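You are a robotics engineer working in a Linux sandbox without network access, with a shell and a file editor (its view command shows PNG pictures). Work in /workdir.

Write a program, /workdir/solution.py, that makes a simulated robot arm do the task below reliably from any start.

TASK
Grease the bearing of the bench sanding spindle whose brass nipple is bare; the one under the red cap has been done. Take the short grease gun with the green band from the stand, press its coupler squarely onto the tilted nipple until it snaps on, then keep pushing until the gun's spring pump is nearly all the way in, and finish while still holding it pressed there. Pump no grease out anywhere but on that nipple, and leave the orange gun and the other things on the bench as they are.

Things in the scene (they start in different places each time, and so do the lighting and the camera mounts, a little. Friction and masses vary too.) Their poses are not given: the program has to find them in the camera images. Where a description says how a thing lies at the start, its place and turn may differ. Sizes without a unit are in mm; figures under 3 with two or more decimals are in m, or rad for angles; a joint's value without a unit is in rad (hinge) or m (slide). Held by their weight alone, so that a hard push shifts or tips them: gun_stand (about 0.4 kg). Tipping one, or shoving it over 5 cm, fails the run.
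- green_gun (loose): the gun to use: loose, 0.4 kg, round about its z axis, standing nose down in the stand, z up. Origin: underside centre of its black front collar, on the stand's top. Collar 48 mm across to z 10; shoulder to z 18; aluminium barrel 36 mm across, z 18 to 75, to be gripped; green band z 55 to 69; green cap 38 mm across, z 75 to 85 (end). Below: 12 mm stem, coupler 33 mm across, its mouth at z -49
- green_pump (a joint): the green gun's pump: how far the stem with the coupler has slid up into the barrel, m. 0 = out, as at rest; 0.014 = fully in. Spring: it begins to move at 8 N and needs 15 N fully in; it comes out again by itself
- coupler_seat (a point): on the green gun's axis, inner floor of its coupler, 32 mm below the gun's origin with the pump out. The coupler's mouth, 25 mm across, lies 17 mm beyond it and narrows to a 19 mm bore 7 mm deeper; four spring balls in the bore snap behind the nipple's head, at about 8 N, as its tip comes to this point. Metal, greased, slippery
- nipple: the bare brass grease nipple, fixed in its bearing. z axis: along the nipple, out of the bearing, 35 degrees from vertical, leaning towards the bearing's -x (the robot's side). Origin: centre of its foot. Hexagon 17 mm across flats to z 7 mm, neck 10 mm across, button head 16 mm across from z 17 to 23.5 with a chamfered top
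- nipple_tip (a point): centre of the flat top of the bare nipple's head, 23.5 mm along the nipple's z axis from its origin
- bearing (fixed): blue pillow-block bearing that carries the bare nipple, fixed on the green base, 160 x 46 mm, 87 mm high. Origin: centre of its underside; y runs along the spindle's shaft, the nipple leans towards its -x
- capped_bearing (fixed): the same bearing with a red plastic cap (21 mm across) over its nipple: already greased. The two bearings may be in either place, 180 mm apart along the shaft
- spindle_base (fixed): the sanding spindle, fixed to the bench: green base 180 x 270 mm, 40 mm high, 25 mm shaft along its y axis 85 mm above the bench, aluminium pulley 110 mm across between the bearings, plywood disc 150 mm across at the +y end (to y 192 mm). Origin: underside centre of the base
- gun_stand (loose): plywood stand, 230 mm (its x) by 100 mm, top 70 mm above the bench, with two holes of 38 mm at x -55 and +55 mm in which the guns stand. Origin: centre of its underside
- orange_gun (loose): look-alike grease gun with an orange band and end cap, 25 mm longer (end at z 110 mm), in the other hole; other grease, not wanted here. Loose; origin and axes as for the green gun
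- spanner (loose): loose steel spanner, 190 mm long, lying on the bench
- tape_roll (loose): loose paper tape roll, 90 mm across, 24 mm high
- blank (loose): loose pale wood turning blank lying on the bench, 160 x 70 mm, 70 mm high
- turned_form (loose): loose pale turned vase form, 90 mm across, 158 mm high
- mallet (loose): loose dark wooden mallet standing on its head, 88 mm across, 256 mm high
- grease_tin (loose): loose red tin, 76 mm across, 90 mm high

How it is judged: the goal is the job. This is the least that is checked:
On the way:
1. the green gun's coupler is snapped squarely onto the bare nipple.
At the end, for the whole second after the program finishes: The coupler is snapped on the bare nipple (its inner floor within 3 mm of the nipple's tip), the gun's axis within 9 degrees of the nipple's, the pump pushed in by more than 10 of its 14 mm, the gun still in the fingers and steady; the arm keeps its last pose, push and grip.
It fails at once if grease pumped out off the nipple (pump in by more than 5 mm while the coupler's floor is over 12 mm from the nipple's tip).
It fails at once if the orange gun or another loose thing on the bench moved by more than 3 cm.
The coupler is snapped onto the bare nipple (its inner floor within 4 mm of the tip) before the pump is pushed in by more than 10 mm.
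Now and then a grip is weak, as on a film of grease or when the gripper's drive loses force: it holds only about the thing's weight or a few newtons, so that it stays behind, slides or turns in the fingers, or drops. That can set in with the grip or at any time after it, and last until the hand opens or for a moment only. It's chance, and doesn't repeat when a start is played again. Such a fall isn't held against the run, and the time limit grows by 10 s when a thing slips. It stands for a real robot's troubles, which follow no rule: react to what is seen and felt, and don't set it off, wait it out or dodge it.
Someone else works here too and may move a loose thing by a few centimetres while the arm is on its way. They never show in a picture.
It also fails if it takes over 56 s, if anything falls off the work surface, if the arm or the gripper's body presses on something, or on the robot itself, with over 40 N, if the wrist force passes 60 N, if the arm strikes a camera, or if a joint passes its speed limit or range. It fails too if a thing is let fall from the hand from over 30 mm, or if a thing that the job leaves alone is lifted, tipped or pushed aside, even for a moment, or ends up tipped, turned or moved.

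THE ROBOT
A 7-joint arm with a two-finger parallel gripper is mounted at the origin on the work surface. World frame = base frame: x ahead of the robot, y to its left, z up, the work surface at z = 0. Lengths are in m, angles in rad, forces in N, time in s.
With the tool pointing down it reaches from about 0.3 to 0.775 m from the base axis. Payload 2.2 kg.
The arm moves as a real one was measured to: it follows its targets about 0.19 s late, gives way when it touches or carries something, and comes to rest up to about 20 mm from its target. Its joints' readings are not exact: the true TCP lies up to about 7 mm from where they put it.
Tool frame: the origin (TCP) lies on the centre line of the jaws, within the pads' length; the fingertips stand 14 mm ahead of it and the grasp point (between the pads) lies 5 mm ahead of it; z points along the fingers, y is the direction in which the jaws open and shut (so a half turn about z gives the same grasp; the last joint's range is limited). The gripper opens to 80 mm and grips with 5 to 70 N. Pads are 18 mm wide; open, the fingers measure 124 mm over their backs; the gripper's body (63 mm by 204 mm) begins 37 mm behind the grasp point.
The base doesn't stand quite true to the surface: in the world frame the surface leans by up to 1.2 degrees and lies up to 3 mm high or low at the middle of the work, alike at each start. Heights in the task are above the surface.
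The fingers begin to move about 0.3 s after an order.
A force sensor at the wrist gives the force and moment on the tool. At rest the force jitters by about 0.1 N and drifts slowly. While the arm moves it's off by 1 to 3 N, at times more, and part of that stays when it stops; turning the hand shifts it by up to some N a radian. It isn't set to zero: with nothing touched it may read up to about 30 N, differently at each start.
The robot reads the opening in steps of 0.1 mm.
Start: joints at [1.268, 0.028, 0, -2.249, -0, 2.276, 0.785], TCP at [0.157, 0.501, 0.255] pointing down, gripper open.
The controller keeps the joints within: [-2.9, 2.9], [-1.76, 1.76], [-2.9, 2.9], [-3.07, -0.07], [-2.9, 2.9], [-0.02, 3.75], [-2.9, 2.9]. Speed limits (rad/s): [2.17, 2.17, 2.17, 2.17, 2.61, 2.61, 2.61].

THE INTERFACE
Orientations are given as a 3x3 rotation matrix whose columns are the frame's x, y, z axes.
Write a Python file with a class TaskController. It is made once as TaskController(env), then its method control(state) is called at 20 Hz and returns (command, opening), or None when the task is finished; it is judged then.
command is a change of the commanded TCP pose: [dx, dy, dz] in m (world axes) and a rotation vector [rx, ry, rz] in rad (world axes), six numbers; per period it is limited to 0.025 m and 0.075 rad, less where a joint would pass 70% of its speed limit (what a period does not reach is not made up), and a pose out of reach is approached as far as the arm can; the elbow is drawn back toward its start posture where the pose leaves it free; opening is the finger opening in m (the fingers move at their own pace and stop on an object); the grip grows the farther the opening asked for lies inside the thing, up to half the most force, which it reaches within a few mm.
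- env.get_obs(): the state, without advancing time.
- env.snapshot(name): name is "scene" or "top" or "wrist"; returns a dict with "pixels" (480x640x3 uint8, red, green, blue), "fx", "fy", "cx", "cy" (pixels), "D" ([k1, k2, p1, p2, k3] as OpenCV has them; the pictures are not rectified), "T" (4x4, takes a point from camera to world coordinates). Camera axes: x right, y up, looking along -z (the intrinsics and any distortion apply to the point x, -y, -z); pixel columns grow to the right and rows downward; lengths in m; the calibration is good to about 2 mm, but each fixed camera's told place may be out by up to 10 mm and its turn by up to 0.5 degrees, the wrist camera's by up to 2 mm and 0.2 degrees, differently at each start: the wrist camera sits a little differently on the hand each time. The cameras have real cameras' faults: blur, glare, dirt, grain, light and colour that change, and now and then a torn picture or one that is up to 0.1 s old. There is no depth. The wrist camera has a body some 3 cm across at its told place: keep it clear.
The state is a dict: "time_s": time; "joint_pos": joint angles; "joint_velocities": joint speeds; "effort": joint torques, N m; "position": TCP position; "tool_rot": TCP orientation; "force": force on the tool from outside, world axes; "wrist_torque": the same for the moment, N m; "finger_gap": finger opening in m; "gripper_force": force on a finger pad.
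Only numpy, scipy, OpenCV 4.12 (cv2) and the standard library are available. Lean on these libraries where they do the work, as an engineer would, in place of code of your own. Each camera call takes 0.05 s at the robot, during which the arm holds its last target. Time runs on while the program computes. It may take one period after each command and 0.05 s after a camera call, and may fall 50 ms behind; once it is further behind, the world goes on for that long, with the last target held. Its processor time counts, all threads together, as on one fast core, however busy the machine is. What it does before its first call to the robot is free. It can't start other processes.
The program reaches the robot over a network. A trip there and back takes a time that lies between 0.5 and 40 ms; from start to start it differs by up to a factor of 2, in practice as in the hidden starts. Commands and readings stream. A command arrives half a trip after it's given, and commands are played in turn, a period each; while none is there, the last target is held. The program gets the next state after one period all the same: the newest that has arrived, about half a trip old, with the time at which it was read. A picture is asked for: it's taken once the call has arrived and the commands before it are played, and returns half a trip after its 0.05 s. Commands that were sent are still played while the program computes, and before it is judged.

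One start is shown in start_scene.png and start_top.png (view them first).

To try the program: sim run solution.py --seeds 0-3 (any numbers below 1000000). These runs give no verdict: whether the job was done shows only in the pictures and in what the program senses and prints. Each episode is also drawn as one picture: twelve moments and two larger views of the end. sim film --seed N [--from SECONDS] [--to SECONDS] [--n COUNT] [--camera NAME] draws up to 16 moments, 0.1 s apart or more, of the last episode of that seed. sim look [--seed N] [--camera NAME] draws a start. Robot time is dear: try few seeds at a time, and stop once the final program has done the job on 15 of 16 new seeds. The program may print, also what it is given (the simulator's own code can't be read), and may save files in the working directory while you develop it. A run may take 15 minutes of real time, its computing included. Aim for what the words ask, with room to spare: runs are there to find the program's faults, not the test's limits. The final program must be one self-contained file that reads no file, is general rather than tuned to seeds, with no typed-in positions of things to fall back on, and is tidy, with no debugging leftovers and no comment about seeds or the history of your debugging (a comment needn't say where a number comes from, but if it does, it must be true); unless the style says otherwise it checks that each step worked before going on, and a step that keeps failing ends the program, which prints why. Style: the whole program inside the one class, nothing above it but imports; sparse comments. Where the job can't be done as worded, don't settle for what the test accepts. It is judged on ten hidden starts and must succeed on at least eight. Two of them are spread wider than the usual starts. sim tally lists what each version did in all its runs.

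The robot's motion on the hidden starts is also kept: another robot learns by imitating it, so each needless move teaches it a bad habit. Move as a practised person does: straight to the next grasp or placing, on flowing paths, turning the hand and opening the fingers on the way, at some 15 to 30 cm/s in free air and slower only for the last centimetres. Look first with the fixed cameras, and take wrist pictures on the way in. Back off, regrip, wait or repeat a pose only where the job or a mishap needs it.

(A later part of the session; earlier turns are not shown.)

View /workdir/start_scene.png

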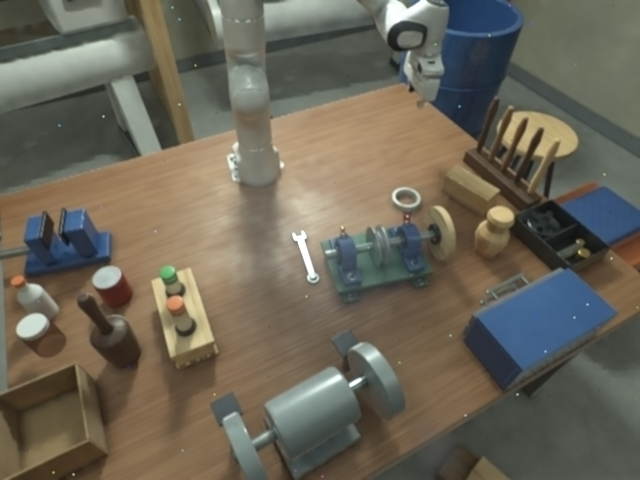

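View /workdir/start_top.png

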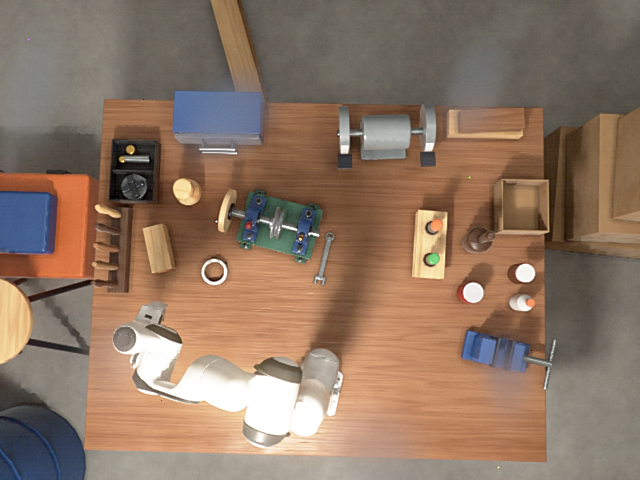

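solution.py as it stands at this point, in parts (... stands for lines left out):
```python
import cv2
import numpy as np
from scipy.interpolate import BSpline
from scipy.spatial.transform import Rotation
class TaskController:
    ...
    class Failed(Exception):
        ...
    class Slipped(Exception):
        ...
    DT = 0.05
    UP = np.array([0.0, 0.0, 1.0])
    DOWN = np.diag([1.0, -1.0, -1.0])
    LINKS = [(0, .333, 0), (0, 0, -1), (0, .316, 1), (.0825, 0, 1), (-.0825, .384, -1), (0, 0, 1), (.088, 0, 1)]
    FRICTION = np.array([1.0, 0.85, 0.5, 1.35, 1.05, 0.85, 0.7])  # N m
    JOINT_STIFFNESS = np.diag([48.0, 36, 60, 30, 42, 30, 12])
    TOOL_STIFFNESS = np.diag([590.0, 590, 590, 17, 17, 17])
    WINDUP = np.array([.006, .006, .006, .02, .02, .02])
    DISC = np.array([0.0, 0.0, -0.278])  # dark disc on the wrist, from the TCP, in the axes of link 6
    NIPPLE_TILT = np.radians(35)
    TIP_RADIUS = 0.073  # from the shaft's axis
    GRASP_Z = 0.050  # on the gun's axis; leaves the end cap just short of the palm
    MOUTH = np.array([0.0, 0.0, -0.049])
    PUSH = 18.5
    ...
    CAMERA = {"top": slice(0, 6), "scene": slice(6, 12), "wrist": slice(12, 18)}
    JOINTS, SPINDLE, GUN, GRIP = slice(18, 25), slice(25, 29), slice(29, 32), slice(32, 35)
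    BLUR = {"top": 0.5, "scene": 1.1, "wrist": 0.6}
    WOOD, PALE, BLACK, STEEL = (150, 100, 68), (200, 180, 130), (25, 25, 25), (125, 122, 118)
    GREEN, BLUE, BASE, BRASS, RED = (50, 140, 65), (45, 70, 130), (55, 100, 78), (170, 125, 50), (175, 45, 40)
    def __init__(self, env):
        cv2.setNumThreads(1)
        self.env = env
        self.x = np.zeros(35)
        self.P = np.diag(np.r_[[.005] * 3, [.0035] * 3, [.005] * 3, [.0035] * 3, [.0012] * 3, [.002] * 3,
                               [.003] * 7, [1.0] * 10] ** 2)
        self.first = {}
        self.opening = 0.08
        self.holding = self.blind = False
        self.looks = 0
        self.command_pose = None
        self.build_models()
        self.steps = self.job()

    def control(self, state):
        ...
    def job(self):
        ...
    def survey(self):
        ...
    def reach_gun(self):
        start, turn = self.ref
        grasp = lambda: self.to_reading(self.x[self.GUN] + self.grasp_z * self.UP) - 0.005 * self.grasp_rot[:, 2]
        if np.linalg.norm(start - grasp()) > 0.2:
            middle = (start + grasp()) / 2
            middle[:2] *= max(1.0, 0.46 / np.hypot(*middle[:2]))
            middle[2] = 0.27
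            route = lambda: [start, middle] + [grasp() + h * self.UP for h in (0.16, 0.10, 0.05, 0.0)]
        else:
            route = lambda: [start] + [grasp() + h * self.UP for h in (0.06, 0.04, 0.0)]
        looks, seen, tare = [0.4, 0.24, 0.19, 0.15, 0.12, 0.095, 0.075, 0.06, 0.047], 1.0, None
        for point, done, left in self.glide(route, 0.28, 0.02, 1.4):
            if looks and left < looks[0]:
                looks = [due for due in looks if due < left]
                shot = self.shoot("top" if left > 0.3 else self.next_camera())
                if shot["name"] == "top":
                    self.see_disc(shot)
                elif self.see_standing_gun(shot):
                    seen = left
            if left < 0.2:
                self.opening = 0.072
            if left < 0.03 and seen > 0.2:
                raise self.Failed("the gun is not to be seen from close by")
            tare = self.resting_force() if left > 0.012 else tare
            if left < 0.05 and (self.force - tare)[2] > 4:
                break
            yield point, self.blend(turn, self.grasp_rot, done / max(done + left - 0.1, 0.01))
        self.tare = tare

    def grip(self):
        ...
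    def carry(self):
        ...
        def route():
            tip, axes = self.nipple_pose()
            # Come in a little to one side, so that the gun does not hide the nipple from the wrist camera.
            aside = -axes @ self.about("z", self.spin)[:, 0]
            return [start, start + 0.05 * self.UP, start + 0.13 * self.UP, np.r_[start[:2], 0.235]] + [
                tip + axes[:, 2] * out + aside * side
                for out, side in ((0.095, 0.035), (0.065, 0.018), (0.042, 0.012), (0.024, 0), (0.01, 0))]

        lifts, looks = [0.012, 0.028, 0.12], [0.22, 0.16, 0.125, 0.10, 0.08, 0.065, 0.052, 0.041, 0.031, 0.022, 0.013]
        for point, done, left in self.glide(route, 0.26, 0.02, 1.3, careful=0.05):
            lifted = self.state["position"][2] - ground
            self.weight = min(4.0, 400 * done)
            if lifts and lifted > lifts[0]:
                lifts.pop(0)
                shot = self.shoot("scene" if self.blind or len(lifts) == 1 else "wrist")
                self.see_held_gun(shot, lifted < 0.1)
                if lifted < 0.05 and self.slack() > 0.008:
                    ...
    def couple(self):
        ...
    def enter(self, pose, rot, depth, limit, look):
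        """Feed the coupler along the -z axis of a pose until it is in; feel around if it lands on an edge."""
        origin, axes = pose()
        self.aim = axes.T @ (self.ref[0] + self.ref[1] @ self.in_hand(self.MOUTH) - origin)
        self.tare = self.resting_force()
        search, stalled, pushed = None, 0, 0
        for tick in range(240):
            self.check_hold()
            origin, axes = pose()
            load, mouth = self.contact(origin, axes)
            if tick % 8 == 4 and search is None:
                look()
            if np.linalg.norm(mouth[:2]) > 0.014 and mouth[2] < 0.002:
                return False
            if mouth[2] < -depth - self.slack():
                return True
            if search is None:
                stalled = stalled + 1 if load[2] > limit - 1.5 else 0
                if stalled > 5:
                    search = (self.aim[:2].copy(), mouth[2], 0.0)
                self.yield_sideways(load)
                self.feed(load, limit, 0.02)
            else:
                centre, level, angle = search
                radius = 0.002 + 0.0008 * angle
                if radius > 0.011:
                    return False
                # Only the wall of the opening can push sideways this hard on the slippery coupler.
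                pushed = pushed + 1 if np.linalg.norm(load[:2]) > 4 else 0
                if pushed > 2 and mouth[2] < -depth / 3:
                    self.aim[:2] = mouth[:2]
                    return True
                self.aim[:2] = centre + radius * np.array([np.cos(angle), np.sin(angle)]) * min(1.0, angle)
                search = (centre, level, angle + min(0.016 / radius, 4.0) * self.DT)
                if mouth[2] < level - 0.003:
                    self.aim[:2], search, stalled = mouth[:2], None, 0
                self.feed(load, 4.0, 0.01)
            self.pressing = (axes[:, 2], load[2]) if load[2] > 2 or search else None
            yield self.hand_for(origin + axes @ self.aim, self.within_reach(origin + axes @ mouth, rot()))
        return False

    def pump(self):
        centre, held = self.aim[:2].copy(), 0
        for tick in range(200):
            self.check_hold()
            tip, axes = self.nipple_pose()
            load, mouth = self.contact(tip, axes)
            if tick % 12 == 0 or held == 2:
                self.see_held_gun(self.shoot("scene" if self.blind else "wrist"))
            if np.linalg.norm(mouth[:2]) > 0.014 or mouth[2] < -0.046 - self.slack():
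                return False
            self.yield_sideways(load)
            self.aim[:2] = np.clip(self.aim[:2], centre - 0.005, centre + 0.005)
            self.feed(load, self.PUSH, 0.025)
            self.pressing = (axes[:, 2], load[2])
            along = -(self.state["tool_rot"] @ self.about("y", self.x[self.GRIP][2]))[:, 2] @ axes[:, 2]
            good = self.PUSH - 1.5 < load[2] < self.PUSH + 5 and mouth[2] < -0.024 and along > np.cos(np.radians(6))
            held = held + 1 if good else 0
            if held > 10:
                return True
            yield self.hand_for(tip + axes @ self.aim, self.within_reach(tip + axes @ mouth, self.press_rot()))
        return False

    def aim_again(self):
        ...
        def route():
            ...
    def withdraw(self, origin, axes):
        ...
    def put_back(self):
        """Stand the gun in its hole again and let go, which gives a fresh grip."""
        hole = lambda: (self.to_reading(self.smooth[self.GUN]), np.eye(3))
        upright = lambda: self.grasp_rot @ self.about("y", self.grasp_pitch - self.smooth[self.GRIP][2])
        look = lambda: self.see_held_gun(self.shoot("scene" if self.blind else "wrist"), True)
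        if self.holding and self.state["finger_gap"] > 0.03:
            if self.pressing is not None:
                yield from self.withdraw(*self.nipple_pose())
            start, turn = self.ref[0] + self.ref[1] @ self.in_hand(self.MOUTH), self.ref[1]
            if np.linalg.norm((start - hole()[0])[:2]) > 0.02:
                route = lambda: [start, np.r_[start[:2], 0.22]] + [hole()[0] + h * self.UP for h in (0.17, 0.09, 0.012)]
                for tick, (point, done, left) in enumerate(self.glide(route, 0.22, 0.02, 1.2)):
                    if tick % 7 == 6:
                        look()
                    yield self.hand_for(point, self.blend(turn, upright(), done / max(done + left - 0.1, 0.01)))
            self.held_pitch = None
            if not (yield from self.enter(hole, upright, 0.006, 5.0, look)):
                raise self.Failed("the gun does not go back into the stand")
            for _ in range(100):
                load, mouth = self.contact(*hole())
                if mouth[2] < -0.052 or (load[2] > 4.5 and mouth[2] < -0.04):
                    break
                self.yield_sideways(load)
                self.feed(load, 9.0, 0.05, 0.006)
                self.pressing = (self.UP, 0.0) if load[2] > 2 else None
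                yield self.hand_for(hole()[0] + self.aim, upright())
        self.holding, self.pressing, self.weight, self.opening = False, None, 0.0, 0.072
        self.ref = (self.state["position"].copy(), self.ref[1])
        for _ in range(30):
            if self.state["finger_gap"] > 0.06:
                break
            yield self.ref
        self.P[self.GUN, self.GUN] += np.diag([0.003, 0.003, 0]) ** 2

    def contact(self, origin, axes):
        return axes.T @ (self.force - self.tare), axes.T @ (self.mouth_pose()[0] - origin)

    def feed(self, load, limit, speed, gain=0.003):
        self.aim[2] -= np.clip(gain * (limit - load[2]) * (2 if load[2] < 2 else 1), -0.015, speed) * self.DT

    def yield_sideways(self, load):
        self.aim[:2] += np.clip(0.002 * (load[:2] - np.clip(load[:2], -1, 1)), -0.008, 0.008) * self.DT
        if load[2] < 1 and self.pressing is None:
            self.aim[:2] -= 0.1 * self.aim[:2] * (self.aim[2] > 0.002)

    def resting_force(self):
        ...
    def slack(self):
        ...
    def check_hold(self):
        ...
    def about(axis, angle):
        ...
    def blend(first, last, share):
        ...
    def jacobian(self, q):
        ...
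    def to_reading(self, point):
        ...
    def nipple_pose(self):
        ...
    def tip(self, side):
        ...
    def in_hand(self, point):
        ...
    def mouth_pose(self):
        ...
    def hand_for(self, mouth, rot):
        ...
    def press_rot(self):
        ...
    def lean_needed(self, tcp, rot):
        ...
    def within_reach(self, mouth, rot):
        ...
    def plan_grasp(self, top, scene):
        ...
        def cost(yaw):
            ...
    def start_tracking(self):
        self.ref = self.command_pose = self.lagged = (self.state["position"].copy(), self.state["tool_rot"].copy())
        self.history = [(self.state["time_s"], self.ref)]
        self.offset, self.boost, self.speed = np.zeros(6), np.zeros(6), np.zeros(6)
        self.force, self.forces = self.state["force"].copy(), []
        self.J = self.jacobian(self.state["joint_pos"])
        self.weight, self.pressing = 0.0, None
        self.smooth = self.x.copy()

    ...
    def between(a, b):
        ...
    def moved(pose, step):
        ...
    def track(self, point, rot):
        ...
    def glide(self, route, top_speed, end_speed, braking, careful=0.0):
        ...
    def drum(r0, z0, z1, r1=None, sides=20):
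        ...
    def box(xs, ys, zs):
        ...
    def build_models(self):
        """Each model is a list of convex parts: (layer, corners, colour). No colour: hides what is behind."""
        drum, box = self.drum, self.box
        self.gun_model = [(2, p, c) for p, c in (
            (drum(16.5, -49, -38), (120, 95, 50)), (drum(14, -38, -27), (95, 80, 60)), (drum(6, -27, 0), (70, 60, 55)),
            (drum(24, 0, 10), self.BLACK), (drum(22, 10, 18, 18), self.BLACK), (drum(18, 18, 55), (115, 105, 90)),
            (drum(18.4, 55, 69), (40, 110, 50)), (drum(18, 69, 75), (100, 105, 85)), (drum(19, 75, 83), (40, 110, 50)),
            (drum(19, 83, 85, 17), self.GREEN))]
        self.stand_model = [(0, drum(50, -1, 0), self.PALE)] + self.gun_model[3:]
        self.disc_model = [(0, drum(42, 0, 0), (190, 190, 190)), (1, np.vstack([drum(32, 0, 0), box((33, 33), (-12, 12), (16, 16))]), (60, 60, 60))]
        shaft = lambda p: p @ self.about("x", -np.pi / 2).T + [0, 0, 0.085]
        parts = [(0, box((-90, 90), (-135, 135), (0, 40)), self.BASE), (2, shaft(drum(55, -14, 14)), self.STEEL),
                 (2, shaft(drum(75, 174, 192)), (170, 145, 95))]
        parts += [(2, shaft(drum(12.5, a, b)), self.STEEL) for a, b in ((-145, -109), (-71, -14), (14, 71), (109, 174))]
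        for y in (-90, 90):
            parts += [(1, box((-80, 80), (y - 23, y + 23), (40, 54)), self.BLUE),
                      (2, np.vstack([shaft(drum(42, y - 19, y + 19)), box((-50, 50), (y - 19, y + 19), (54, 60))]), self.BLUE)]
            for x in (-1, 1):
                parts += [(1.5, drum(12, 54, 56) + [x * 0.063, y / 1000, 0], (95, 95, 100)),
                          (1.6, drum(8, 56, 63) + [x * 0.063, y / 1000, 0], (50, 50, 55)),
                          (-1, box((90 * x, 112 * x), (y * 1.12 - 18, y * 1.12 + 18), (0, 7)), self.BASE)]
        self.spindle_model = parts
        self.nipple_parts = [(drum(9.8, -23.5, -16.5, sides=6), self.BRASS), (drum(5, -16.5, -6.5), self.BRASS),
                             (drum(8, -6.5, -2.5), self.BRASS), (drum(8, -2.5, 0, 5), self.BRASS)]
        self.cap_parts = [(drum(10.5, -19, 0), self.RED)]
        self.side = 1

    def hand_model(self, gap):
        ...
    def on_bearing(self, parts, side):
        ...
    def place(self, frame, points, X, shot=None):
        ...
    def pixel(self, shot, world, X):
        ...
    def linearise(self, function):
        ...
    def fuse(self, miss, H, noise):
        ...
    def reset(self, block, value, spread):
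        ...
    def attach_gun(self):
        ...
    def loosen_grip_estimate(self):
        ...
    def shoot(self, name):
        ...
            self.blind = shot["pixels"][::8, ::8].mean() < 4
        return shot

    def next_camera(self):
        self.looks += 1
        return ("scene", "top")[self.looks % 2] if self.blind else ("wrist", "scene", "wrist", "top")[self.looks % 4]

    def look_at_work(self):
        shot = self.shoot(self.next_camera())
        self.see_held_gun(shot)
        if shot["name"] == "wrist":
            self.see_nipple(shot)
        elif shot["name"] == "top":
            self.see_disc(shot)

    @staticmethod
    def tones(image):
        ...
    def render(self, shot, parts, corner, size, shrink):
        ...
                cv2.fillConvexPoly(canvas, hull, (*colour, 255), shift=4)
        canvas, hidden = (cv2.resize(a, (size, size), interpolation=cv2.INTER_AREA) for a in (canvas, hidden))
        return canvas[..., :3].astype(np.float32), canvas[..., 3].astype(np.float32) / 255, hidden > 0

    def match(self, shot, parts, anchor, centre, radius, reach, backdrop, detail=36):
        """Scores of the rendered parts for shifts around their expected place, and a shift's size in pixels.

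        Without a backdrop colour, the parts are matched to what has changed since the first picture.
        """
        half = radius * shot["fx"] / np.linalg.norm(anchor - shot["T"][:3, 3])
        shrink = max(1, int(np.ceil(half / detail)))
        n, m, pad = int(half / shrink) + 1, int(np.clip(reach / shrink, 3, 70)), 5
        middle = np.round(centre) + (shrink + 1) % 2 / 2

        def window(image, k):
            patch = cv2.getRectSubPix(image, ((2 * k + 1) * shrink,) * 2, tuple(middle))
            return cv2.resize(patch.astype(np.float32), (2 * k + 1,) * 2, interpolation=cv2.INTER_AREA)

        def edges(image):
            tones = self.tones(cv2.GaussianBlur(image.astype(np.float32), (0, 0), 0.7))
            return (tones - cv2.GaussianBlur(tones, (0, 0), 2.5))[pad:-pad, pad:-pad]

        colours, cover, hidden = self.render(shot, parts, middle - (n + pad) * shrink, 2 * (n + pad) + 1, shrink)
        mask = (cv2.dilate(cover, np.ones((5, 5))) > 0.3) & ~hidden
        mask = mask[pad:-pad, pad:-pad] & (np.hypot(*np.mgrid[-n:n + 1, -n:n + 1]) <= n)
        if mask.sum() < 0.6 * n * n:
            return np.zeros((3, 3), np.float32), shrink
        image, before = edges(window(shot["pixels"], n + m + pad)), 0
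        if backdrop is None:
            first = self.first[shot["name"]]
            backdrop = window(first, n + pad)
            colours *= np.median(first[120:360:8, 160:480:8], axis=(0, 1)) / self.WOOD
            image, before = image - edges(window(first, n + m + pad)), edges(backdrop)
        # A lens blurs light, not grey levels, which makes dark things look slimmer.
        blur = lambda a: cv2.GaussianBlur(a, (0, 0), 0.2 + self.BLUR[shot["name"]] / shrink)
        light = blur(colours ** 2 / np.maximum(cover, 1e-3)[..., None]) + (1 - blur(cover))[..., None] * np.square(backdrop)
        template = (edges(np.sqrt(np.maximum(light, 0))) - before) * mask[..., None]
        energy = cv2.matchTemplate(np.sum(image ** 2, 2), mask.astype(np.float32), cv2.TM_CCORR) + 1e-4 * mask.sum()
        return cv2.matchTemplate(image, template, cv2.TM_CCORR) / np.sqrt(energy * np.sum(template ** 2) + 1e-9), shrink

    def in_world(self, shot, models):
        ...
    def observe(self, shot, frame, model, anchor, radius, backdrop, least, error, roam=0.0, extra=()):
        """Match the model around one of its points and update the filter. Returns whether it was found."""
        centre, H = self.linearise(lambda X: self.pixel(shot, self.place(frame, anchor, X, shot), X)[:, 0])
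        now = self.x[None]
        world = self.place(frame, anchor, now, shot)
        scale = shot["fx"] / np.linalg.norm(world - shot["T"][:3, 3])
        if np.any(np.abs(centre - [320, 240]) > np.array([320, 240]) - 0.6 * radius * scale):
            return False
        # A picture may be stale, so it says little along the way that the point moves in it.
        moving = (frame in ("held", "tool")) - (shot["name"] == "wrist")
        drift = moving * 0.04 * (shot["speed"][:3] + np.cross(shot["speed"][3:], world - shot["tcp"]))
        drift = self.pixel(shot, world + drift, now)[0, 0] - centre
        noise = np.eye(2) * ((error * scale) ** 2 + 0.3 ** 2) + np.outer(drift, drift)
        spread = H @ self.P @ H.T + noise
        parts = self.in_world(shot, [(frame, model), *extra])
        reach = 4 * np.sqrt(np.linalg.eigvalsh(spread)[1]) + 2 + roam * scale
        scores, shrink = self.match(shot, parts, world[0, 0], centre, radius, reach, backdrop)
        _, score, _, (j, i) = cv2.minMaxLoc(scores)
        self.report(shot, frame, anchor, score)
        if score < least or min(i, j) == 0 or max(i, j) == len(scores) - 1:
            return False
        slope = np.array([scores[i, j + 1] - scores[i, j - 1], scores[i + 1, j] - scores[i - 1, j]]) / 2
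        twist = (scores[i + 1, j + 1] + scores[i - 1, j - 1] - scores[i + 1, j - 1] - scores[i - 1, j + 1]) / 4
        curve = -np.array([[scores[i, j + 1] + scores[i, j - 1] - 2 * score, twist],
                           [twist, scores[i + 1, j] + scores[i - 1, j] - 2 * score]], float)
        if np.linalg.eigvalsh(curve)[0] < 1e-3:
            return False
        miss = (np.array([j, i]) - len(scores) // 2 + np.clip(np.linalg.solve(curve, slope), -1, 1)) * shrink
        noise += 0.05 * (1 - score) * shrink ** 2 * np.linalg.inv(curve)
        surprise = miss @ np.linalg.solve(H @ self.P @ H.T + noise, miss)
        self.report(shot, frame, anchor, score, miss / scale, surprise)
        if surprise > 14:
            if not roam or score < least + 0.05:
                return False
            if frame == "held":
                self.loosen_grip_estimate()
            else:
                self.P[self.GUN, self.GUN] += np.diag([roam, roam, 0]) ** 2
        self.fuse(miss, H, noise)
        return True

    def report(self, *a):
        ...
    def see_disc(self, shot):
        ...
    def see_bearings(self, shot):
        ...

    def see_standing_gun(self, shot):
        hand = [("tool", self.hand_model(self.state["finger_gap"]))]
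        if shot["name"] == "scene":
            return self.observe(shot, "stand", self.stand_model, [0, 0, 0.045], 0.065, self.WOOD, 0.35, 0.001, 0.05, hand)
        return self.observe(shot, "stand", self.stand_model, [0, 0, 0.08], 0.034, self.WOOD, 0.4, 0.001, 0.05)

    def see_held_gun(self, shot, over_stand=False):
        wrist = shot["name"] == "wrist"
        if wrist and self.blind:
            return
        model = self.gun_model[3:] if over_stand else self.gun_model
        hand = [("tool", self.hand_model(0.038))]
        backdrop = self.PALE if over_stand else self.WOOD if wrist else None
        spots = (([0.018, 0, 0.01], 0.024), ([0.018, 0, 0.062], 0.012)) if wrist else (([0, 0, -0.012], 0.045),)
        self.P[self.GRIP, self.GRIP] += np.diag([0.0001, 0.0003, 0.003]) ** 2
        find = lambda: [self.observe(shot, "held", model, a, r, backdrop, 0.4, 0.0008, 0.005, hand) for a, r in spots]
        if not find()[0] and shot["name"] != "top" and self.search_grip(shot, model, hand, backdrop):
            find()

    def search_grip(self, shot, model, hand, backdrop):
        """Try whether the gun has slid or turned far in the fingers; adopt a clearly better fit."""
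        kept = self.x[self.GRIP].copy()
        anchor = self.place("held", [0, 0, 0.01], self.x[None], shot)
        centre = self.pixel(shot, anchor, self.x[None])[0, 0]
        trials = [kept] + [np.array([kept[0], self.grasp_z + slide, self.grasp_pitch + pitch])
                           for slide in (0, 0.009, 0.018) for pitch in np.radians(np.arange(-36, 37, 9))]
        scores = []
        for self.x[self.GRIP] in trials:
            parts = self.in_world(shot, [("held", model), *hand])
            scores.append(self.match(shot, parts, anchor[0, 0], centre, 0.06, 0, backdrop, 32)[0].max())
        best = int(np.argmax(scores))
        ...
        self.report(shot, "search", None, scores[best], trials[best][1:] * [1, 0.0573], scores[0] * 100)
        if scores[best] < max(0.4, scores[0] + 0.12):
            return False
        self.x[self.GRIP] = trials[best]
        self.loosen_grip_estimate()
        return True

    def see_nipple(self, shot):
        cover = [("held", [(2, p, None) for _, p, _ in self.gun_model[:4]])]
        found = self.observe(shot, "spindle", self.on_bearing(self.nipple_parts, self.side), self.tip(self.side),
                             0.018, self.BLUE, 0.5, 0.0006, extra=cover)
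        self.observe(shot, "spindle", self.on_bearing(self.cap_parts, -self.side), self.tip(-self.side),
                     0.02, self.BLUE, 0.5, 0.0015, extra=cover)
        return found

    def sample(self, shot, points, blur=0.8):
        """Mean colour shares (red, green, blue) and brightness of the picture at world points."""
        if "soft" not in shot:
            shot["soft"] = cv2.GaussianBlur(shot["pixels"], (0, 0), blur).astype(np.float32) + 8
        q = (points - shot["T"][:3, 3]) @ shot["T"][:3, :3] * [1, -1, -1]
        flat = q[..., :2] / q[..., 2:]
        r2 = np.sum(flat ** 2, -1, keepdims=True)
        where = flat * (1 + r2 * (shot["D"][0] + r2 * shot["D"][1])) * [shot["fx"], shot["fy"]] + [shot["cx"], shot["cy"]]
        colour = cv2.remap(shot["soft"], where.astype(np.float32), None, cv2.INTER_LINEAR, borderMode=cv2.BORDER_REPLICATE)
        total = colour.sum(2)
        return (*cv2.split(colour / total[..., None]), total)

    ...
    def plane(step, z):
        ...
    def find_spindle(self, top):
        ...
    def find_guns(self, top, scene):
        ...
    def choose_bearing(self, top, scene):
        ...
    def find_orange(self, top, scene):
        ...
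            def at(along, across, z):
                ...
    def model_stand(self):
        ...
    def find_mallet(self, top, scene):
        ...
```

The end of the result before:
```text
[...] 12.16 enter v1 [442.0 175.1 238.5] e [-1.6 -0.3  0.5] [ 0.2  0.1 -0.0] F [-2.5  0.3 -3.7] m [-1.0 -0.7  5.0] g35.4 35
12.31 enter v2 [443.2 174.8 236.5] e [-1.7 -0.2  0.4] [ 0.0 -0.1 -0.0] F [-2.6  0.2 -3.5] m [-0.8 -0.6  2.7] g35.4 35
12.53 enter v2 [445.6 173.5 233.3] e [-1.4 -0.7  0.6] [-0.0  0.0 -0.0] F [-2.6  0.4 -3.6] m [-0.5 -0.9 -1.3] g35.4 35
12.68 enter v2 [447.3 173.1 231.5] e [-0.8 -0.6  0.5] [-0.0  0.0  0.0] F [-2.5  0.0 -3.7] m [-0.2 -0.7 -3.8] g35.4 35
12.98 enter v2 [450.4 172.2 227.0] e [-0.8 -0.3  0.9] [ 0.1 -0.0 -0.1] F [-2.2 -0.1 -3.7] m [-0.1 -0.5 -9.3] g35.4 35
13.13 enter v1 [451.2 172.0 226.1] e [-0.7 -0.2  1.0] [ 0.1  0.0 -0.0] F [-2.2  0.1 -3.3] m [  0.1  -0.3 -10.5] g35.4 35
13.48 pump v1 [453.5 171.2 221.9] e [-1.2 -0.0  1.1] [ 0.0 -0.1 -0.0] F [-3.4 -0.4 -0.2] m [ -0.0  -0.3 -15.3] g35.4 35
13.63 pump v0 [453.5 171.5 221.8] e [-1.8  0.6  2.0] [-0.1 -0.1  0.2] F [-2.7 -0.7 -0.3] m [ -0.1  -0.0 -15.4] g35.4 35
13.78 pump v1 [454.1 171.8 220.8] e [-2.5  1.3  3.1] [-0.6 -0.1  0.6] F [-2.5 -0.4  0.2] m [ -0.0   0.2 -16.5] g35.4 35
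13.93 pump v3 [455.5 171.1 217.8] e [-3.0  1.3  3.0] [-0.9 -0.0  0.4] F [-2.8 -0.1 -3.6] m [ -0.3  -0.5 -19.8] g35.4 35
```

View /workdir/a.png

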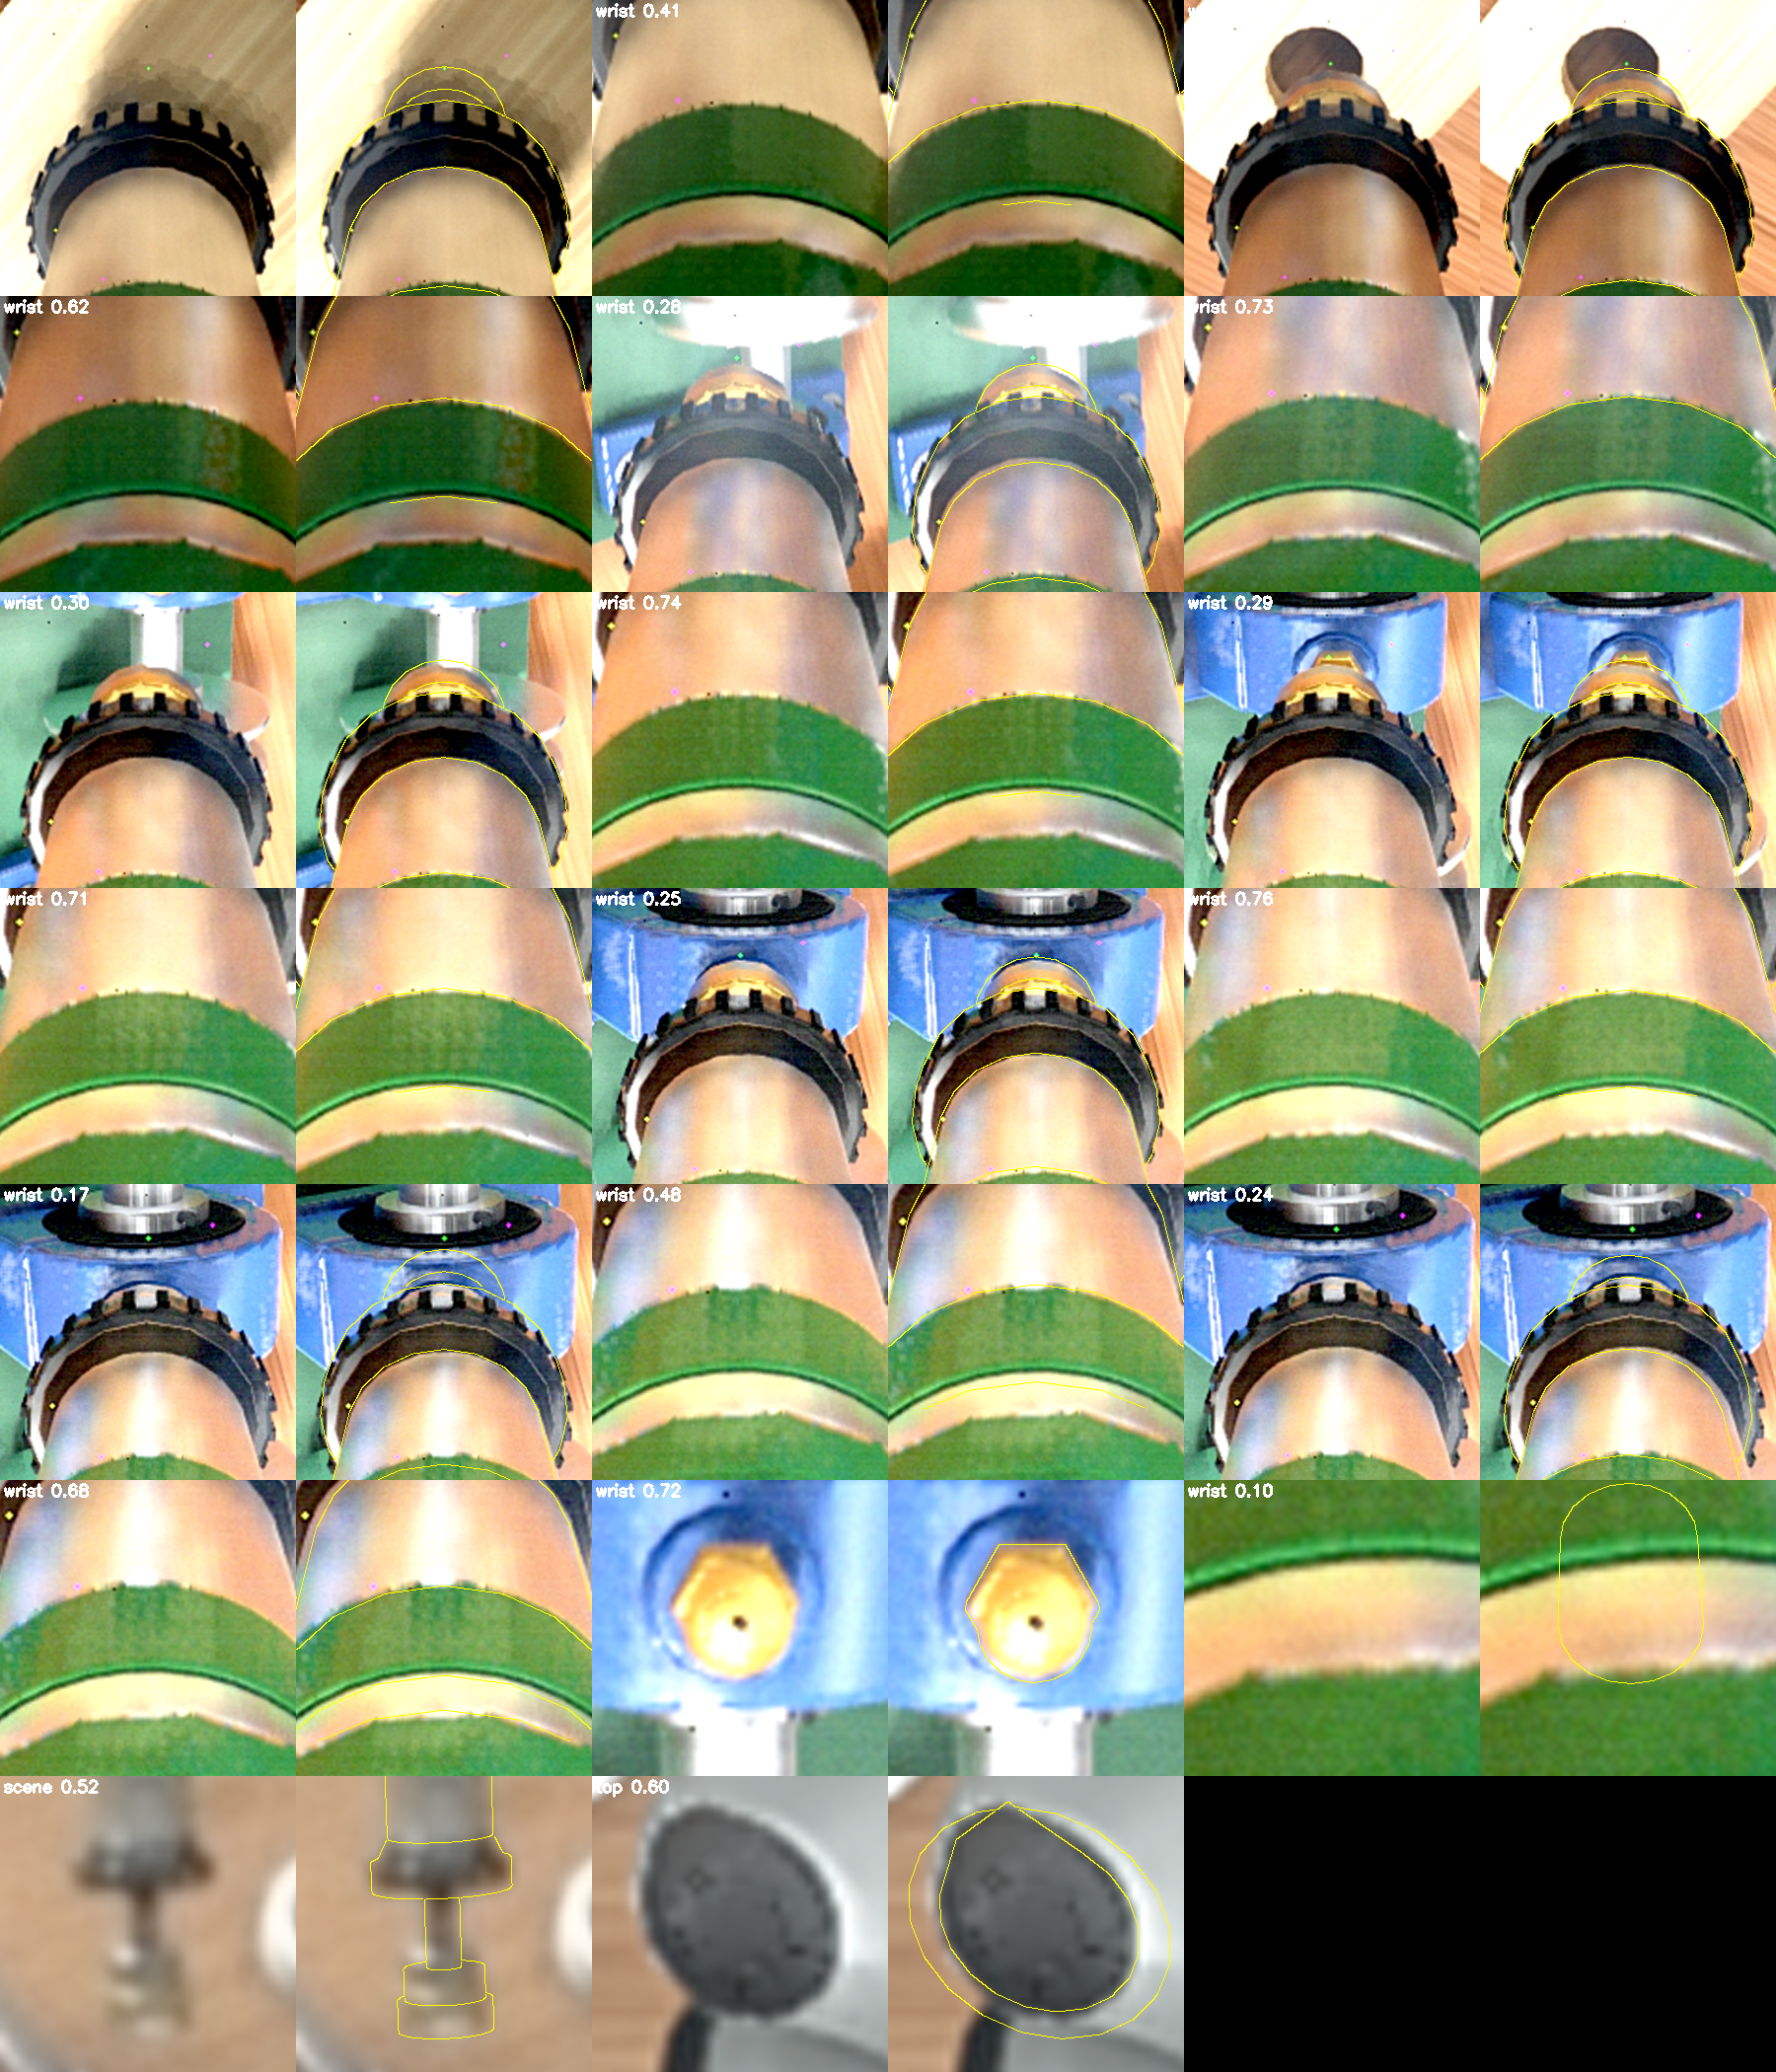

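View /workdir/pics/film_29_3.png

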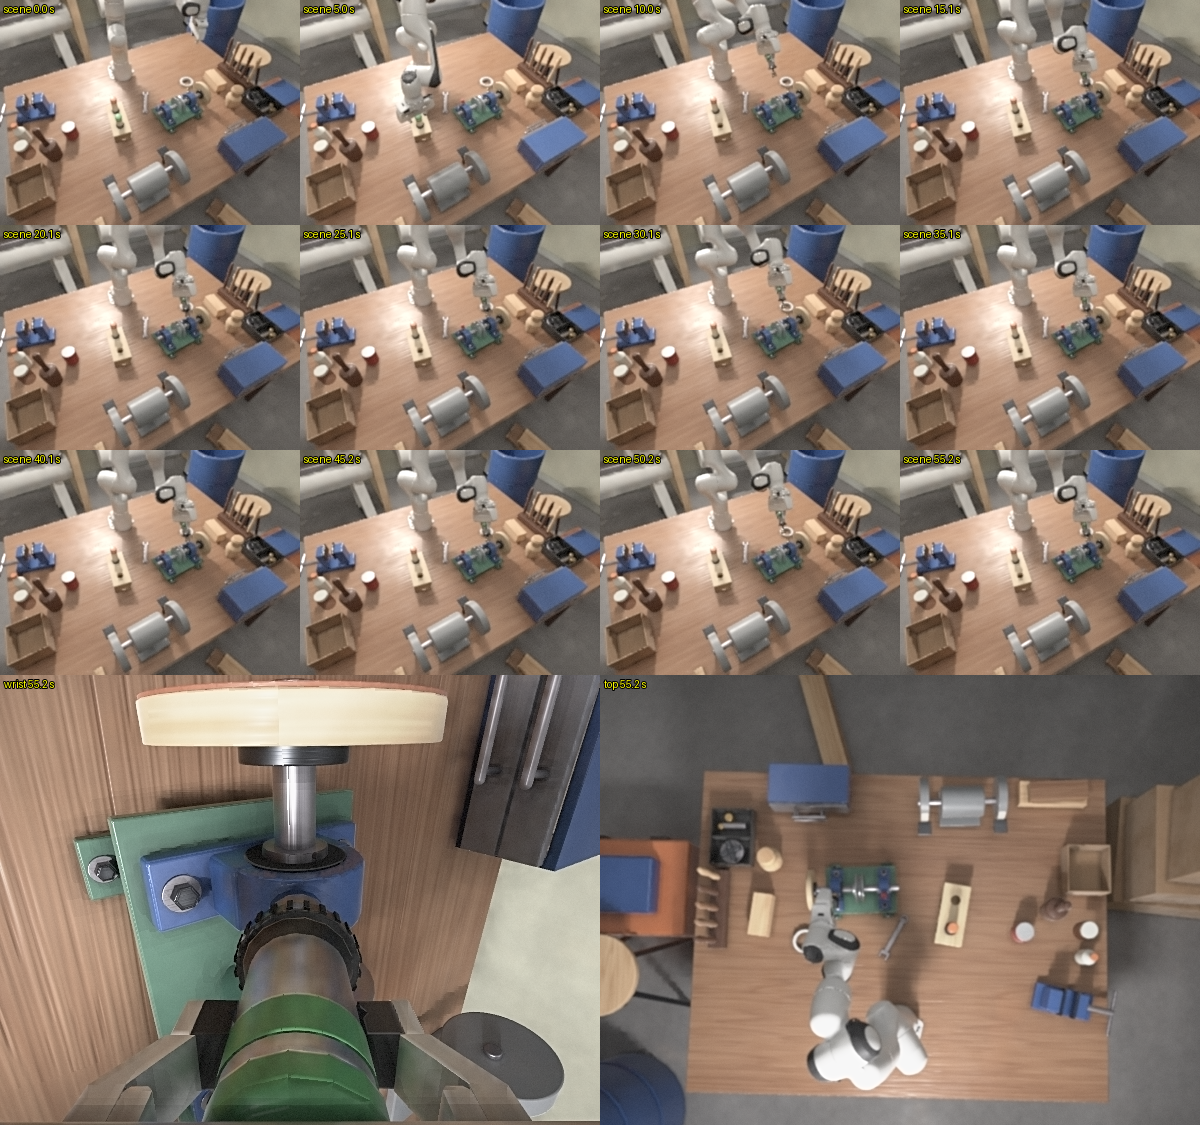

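```bash
cd /workdir; python3 - <<'E'
s=open('solution.py').read()
def rep(a,b):
    global s
    assert s.count(a)==1,(s.count(a),a); s=s.replace(a,b)
def between(a,b,new):
    global s
    i=s.index(a);j=s.index(b,i); s=s[:i]+new+s[j:]
between("    def see_held_gun","    def see_nipple",'''    def see_held_gun(self, shot, over_stand=False):
        self.P[self.GRIP, self.GRIP] += np.diag([0.0001, 0.0002, 0.002]) ** 2
        if shot["name"] == "wrist":
            # Only the edges within the gun's outline count: what lies behind it keeps changing.
            return [self.observe(shot, "held", self.close_gun_model, anchor, radius, "inside", 0.45, 0.0007, 0.025)
                    for anchor, radius in (([0.018, 0, 0.018], 0.017), ([0.018, 0, 0.065], 0.012))]
        model = self.gun_model[3:] if over_stand or self.pressing is not None else self.gun_model
        roam = 0.02 if shot["name"] == "scene" else 0.0
        find = lambda least: self.observe(shot, "held", model, [0, 0, -0.005], 0.048, self.PALE if over_stand else "before",
                                          least, 0.0008, roam, [("tool", self.hand_model(0.038))])
        if find(0.42) or not roam or self.surprised:
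            return
        pitch = self.x[self.GRIP][2]
        for turn in (-0.25, 0.25, -0.5, 0.5):
            self.x[self.GRIP][2] = pitch + turn
            if find(0.56):
                return self.loosen_grip_estimate()
        self.x[self.GRIP][2] = pitch

''')
rep('''        mask = (cv2.dilate(cover, np.ones((5, 5))) > 0.3) & ~hidden
''','''        mask = (cv2.dilate(cover, np.ones((5, 5))) > 0.3) & ~hidden
        if backdrop == "inside":
            mask, backdrop = cv2.erode(cover, np.ones((3, 3))) > 0.9, self.BLACK
''')
rep("        if backdrop is None:\n","        if backdrop == \"before\":\n")
rep("        Without a backdrop colour, the parts are matched to what has changed since the first picture.","        The backdrop is a colour, \"before\" (the camera's first picture) or \"inside\" (left out of the match).")
rep('''            if not roam or score < least + 0.05:
                return False
''','''            # A thing that is not where it should be is believed only when a second picture agrees.
            believed, self.surprised = self.second_look, bool(roam) and score > least + 0.05
            if not (believed and self.surprised):
                return False
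''')
rep('''    def look_at_work(self):
        shot = self.shoot(self.next_camera())
        self.see_held_gun(shot)
        if''','''    def watch(self, name, see, *details):
        for self.second_look in (False, True):
            self.surprised = False
            shot = self.shoot(name)
            found = see(shot, *details)
            if not self.surprised:
                break
        self.second_look = False
        return shot, found

    def watch_gun(self, over_stand=False):
        self.watch("scene" if self.blind else "wrist", self.see_held_gun, over_stand)

    def look_at_work(self):
        shot, _ = self.watch(self.next_camera(), self.see_held_gun)
        if''')
rep("self.holding = self.blind = False","self.holding = self.blind = self.surprised = self.second_look = False")
rep('''                shot = self.shoot("top" if left > 0.3 else self.next_camera())
                if shot["name"] == "top":
                    self.see_disc(shot)
                elif self.see_standing_gun(shot):
''','''                name = "top" if left > 0.3 else self.next_camera()
                if name == "top":
                    self.see_disc(self.shoot(name))
                elif self.watch(name, self.see_standing_gun)[1]:
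''')
rep('''                shot = self.shoot("scene" if self.blind or len(lifts) == 1 else "wrist")
                self.see_held_gun(shot, lifted < 0.1)
''','''                self.watch("scene" if self.blind or len(lifts) == 1 else "wrist", self.see_held_gun, lifted < 0.1)
''')
rep('''                self.see_held_gun(self.shoot("scene" if self.blind else "wrist"))''','''                self.watch_gun()''')
rep('''look = lambda: self.see_held_gun(self.shoot("scene" if self.blind else "wrist"), True)''','''look = lambda: self.watch_gun(True)''')
rep("self.force, self.forces = self.state[\"force\"].copy(), []","self.force, self.forces = self.state[\"force\"].copy(), [self.state[\"force\"]]")
rep("        self.stand_model = [(0, drum(50","""        self.close_gun_model = [(2, p, c) for p, c in (
            (drum(24, 0, 10), self.BLACK), (drum(22, 10, 18, 18), self.BLACK), (drum(18, 18, 55), (140, 120, 100)),
            (drum(18.4, 55, 69), (40, 100, 45)), (drum(18, 69, 75), (140, 120, 100)), (drum(19, 75, 85), (40, 100, 45)))]
        self.stand_model = [(0, drum(50""")
rep('''self.on_bearing(self.nipple_parts, self.side), self.tip(self.side),
                             0.018,''','''self.on_bearing(self.nipple_parts, self.side), self.tip(self.side),
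                             0.016,''')
between("        found = self.observe(shot, \"spindle\", self.on_bearing(self.nipple","    def sample(",'''        return self.observe(shot, "spindle", self.on_bearing(self.nipple_parts, self.side), self.tip(self.side),
                            0.016, self.BLUE, 0.45, 0.0006, extra=cover)

''')
rep("        self.cap_parts = [(drum(10.5, -19, 0), self.RED)]\n","")
# press loops
rep('''                self.yield_sideways(load)
                self.feed(load, limit, 0.02)
''','''                if load[2] > 3 and self.pressing is None:
                    self.aim[2] = mouth[2] - 0.001
                self.yield_sideways(load)
                self.feed(load, limit, 0.014 if abs(mouth[2]) < 0.005 else 0.022)
''')
rep("self.pressing = (axes[:, 2], load[2]) if load[2] > 2 or search else None","self.pressing = (axes[:, 2], load[2]) if load[2] > 3 or self.pressing else None")
rep("self.feed(load, self.PUSH, 0.025)","self.feed(load, self.PUSH + 1, 0.022)")
rep("good = self.PUSH - 1.5 < load[2] < self.PUSH + 5","good = self.PUSH - 1.5 < load[2] < self.PUSH + 8")
between("    def feed(","    def yield_sideways",'''    def feed(self, load, limit, speed, gain=0.0022):
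        """Advance until the force nears its limit; draw back only when it is well over."""
        short = limit - load[2]
        if load[2] < 2:
            self.aim[2] -= speed * self.DT
        elif not -0.25 * limit < short < 0.08 * limit:
            self.aim[2] -= np.clip(gain * short, -0.005, speed) * self.DT

''')
open('solution.py','w').write(s)
E
cat > fitshape.py <<'E'
import pickle,glob,numpy as np,cv2,sys,re
from multiprocessing import Pool
from solution import TaskController as TC
R=[pickle.load(open(f,'rb')) for f in sorted(glob.glob('d/run_*'))+['d/old/run_0b98b.pkl','d/old/run_e3101.pkl','d/old/run_f378f.pkl']]
drum,box=TC.drum,TC.box
class V(TC):
    def fuse(s,*a):pass
    def report(s,shot,frame,anchor,score,miss=None,sur=None):
        if miss is None:s.sc.append(score)
    def observe(s,*a,**k):
        a=list(a);a[6]=0
        if len(a)>8:a[8]=0
        super().observe(*a,**k);return True
def ev(kind,p):
    c=V(None);c.sc=[];c.pressing=None;c.state={'finger_gap':.072}
    if kind=='disc':
        a=np.linspace(-1,1,7)*p['w'];lobe=np.c_[p['lr']*np.cos(a),p['lr']*np.sin(a),p['lz']*(1-.3*(a/p['w'])**2)]/1000
        c.disc_model=[(0,drum(p['R'],0,0),(190,190,190)),(1,np.vstack([drum(1,0,0)*[p['rx'],p['ry'],1],lobe]),(60,60,60))]
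    if kind=='close':
        k=lambda r,g,b:(p[r],p[g],p[b])
        c.close_gun_model=[(2,q,v) for q,v in((drum(24,0,10),(p['k'],)*3),(drum(22,10,18,18),(p['k'],)*3),(drum(18,18,55),k('ar','ag','ab')),(drum(p['rb'],55,69),k('gr','gg','gb')),(drum(18,69,75),k('ar','ag','ab')),(drum(p['rc'],75,85),k('gr','gg','gb')))]
    if kind=='held':
        k=lambda r,g,b:(p[r],p[g],p[b])
        c.gun_model[:6]=[(2,q,v) for q,v in((drum(p['r0'],-49,-p['z1']),k('cr','cg','cb')),(drum(p['r1'],-p['z1'],-p['z2']),k('dr','dg','db')),(drum(6,-p['z2'],0),k('sr','sg','sb')),(drum(p['rk'],0,10),(p['k'],)*3),(drum(p['rs'],10,18,18),(p['k2'],)*3),(drum(18,18,55),k('ar','ag','ab')))];c.BLUR=dict(c.BLUR,scene=p['blur'])
    for d in R:
        S=d['shots'];c.first={s['name']:s['pixels'] for s in S[:2]};c.side=d['side'];L=[]
        if kind=='disc':L=[s for s in S if s['name']=='top']
        if kind=='close':L=[s for s in S if s['name']=='wrist' and s['phase'] in('carry','enter') and s['pixels'].mean()>4][1::2]
        if kind=='held':L=[s for s in S if s['name']=='scene' and s['phase'] in('carry','enter') and s['t']>8.8]
        for s in L:
            c.x=(s if s['phase']!='survey' else S[4])['x'].copy();c.P=s['P'].copy()
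            c.see_disc(s) if kind=='disc' else c.see_held_gun(s)
    return np.mean(c.sc),np.percentile(c.sc,[0,10,50])
P={'disc':dict(R=42,rx=32,ry=32,lr=35,lz=16,w=.5),'close':dict(k=25,ar=140,ag=120,ab=100,gr=40,gg=100,gb=45,rb=18.4,rc=19),
'held':dict(r0=16.5,r1=14,z1=38,z2=27,cr=120,cg=95,cb=50,dr=95,dg=80,db=60,sr=70,sg=60,sb=55,rk=24,rs=22,k=25,k2=25,ar=115,ag=105,ab=90,blur=1.1)}
def fit(kind):
    p=dict(P[kind]);b=ev(kind,p);o=[kind,b]
    for it in range(3):
        for k in p:
            st=(.04 if k in('rx','ry','rb','rc','rk','rs','r0','lr','R') else .15)/(1+it*.5)
            for sg in(1,-1):
                ok=False
                for _ in range(4):
                    q=dict(p);q[k]*=1+sg*st;v=ev(kind,q)
                    if v[0]>b[0]+3e-4:p,b,ok=q,v,True
                    else:break
                if ok:break
    return o,b,{k:round(v,2) for k,v in p.items()}
if __name__=='__main__':
    with Pool(3) as pl:
        for r in pl.map(fit,list(P)):print(r)
E
export OMP_NUM_THREADS=1 OPENBLAS_NUM_THREADS=1; time python3 fitshape.py
```

```text
(['disc', (np.float64(0.6870104967257088), array([0.49397398, 0.55745844, 0.70255254]))], (np.float64(0.7491858995081483), array([0.54966042, 0.63502302, 0.75782221])), {'R': 32.89, 'rx': 32.61, 'ry': 34.17, 'lr': 36.4, 'lz': 16, 'w': 0.5})
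(['close', (np.float64(0.5535727194076853), array([0.07880223, 0.36680144, 0.52895182]))], (np.float64(0.5848306465421658), array([0.08022752, 0.40592443, 0.58070407])), {'k': 7.33, 'ar': 203.66, 'ag': 138.0, 'ab': 92.5, 'gr': 20.88, 'gg': 90.0, 'gb': 24.87, 'rb': 18.4, 'rc': 19})
(['held', (np.float64(0.5620232680654031), array([0.43070363, 0.47593039, 0.56537512]))], (np.float64(0.6478691733818839), array([0.48320917, 0.59117232, 0.65061931])), {'r0': 14.01, 'r1': 10.71, 'z1': 32.3, 'z2': 20.66, 'cr': 138.0, 'cg': 95, 'cb': 57.5, 'dr': 104.5, 'dg': 80, 'db': 60, 'sr': 74.46, 'sg': 49.95, 'sb': 35.76, 'rk': 24.13, 'rs': 19.73, 'k': 7.33, 'k2': 28.29, 'ar': 115, 'ag': 87.41, 'ab': 67.43, 'blur': 1.65})

real	1m22.752s
user	2m45.554s
sys	0m1.248s
```

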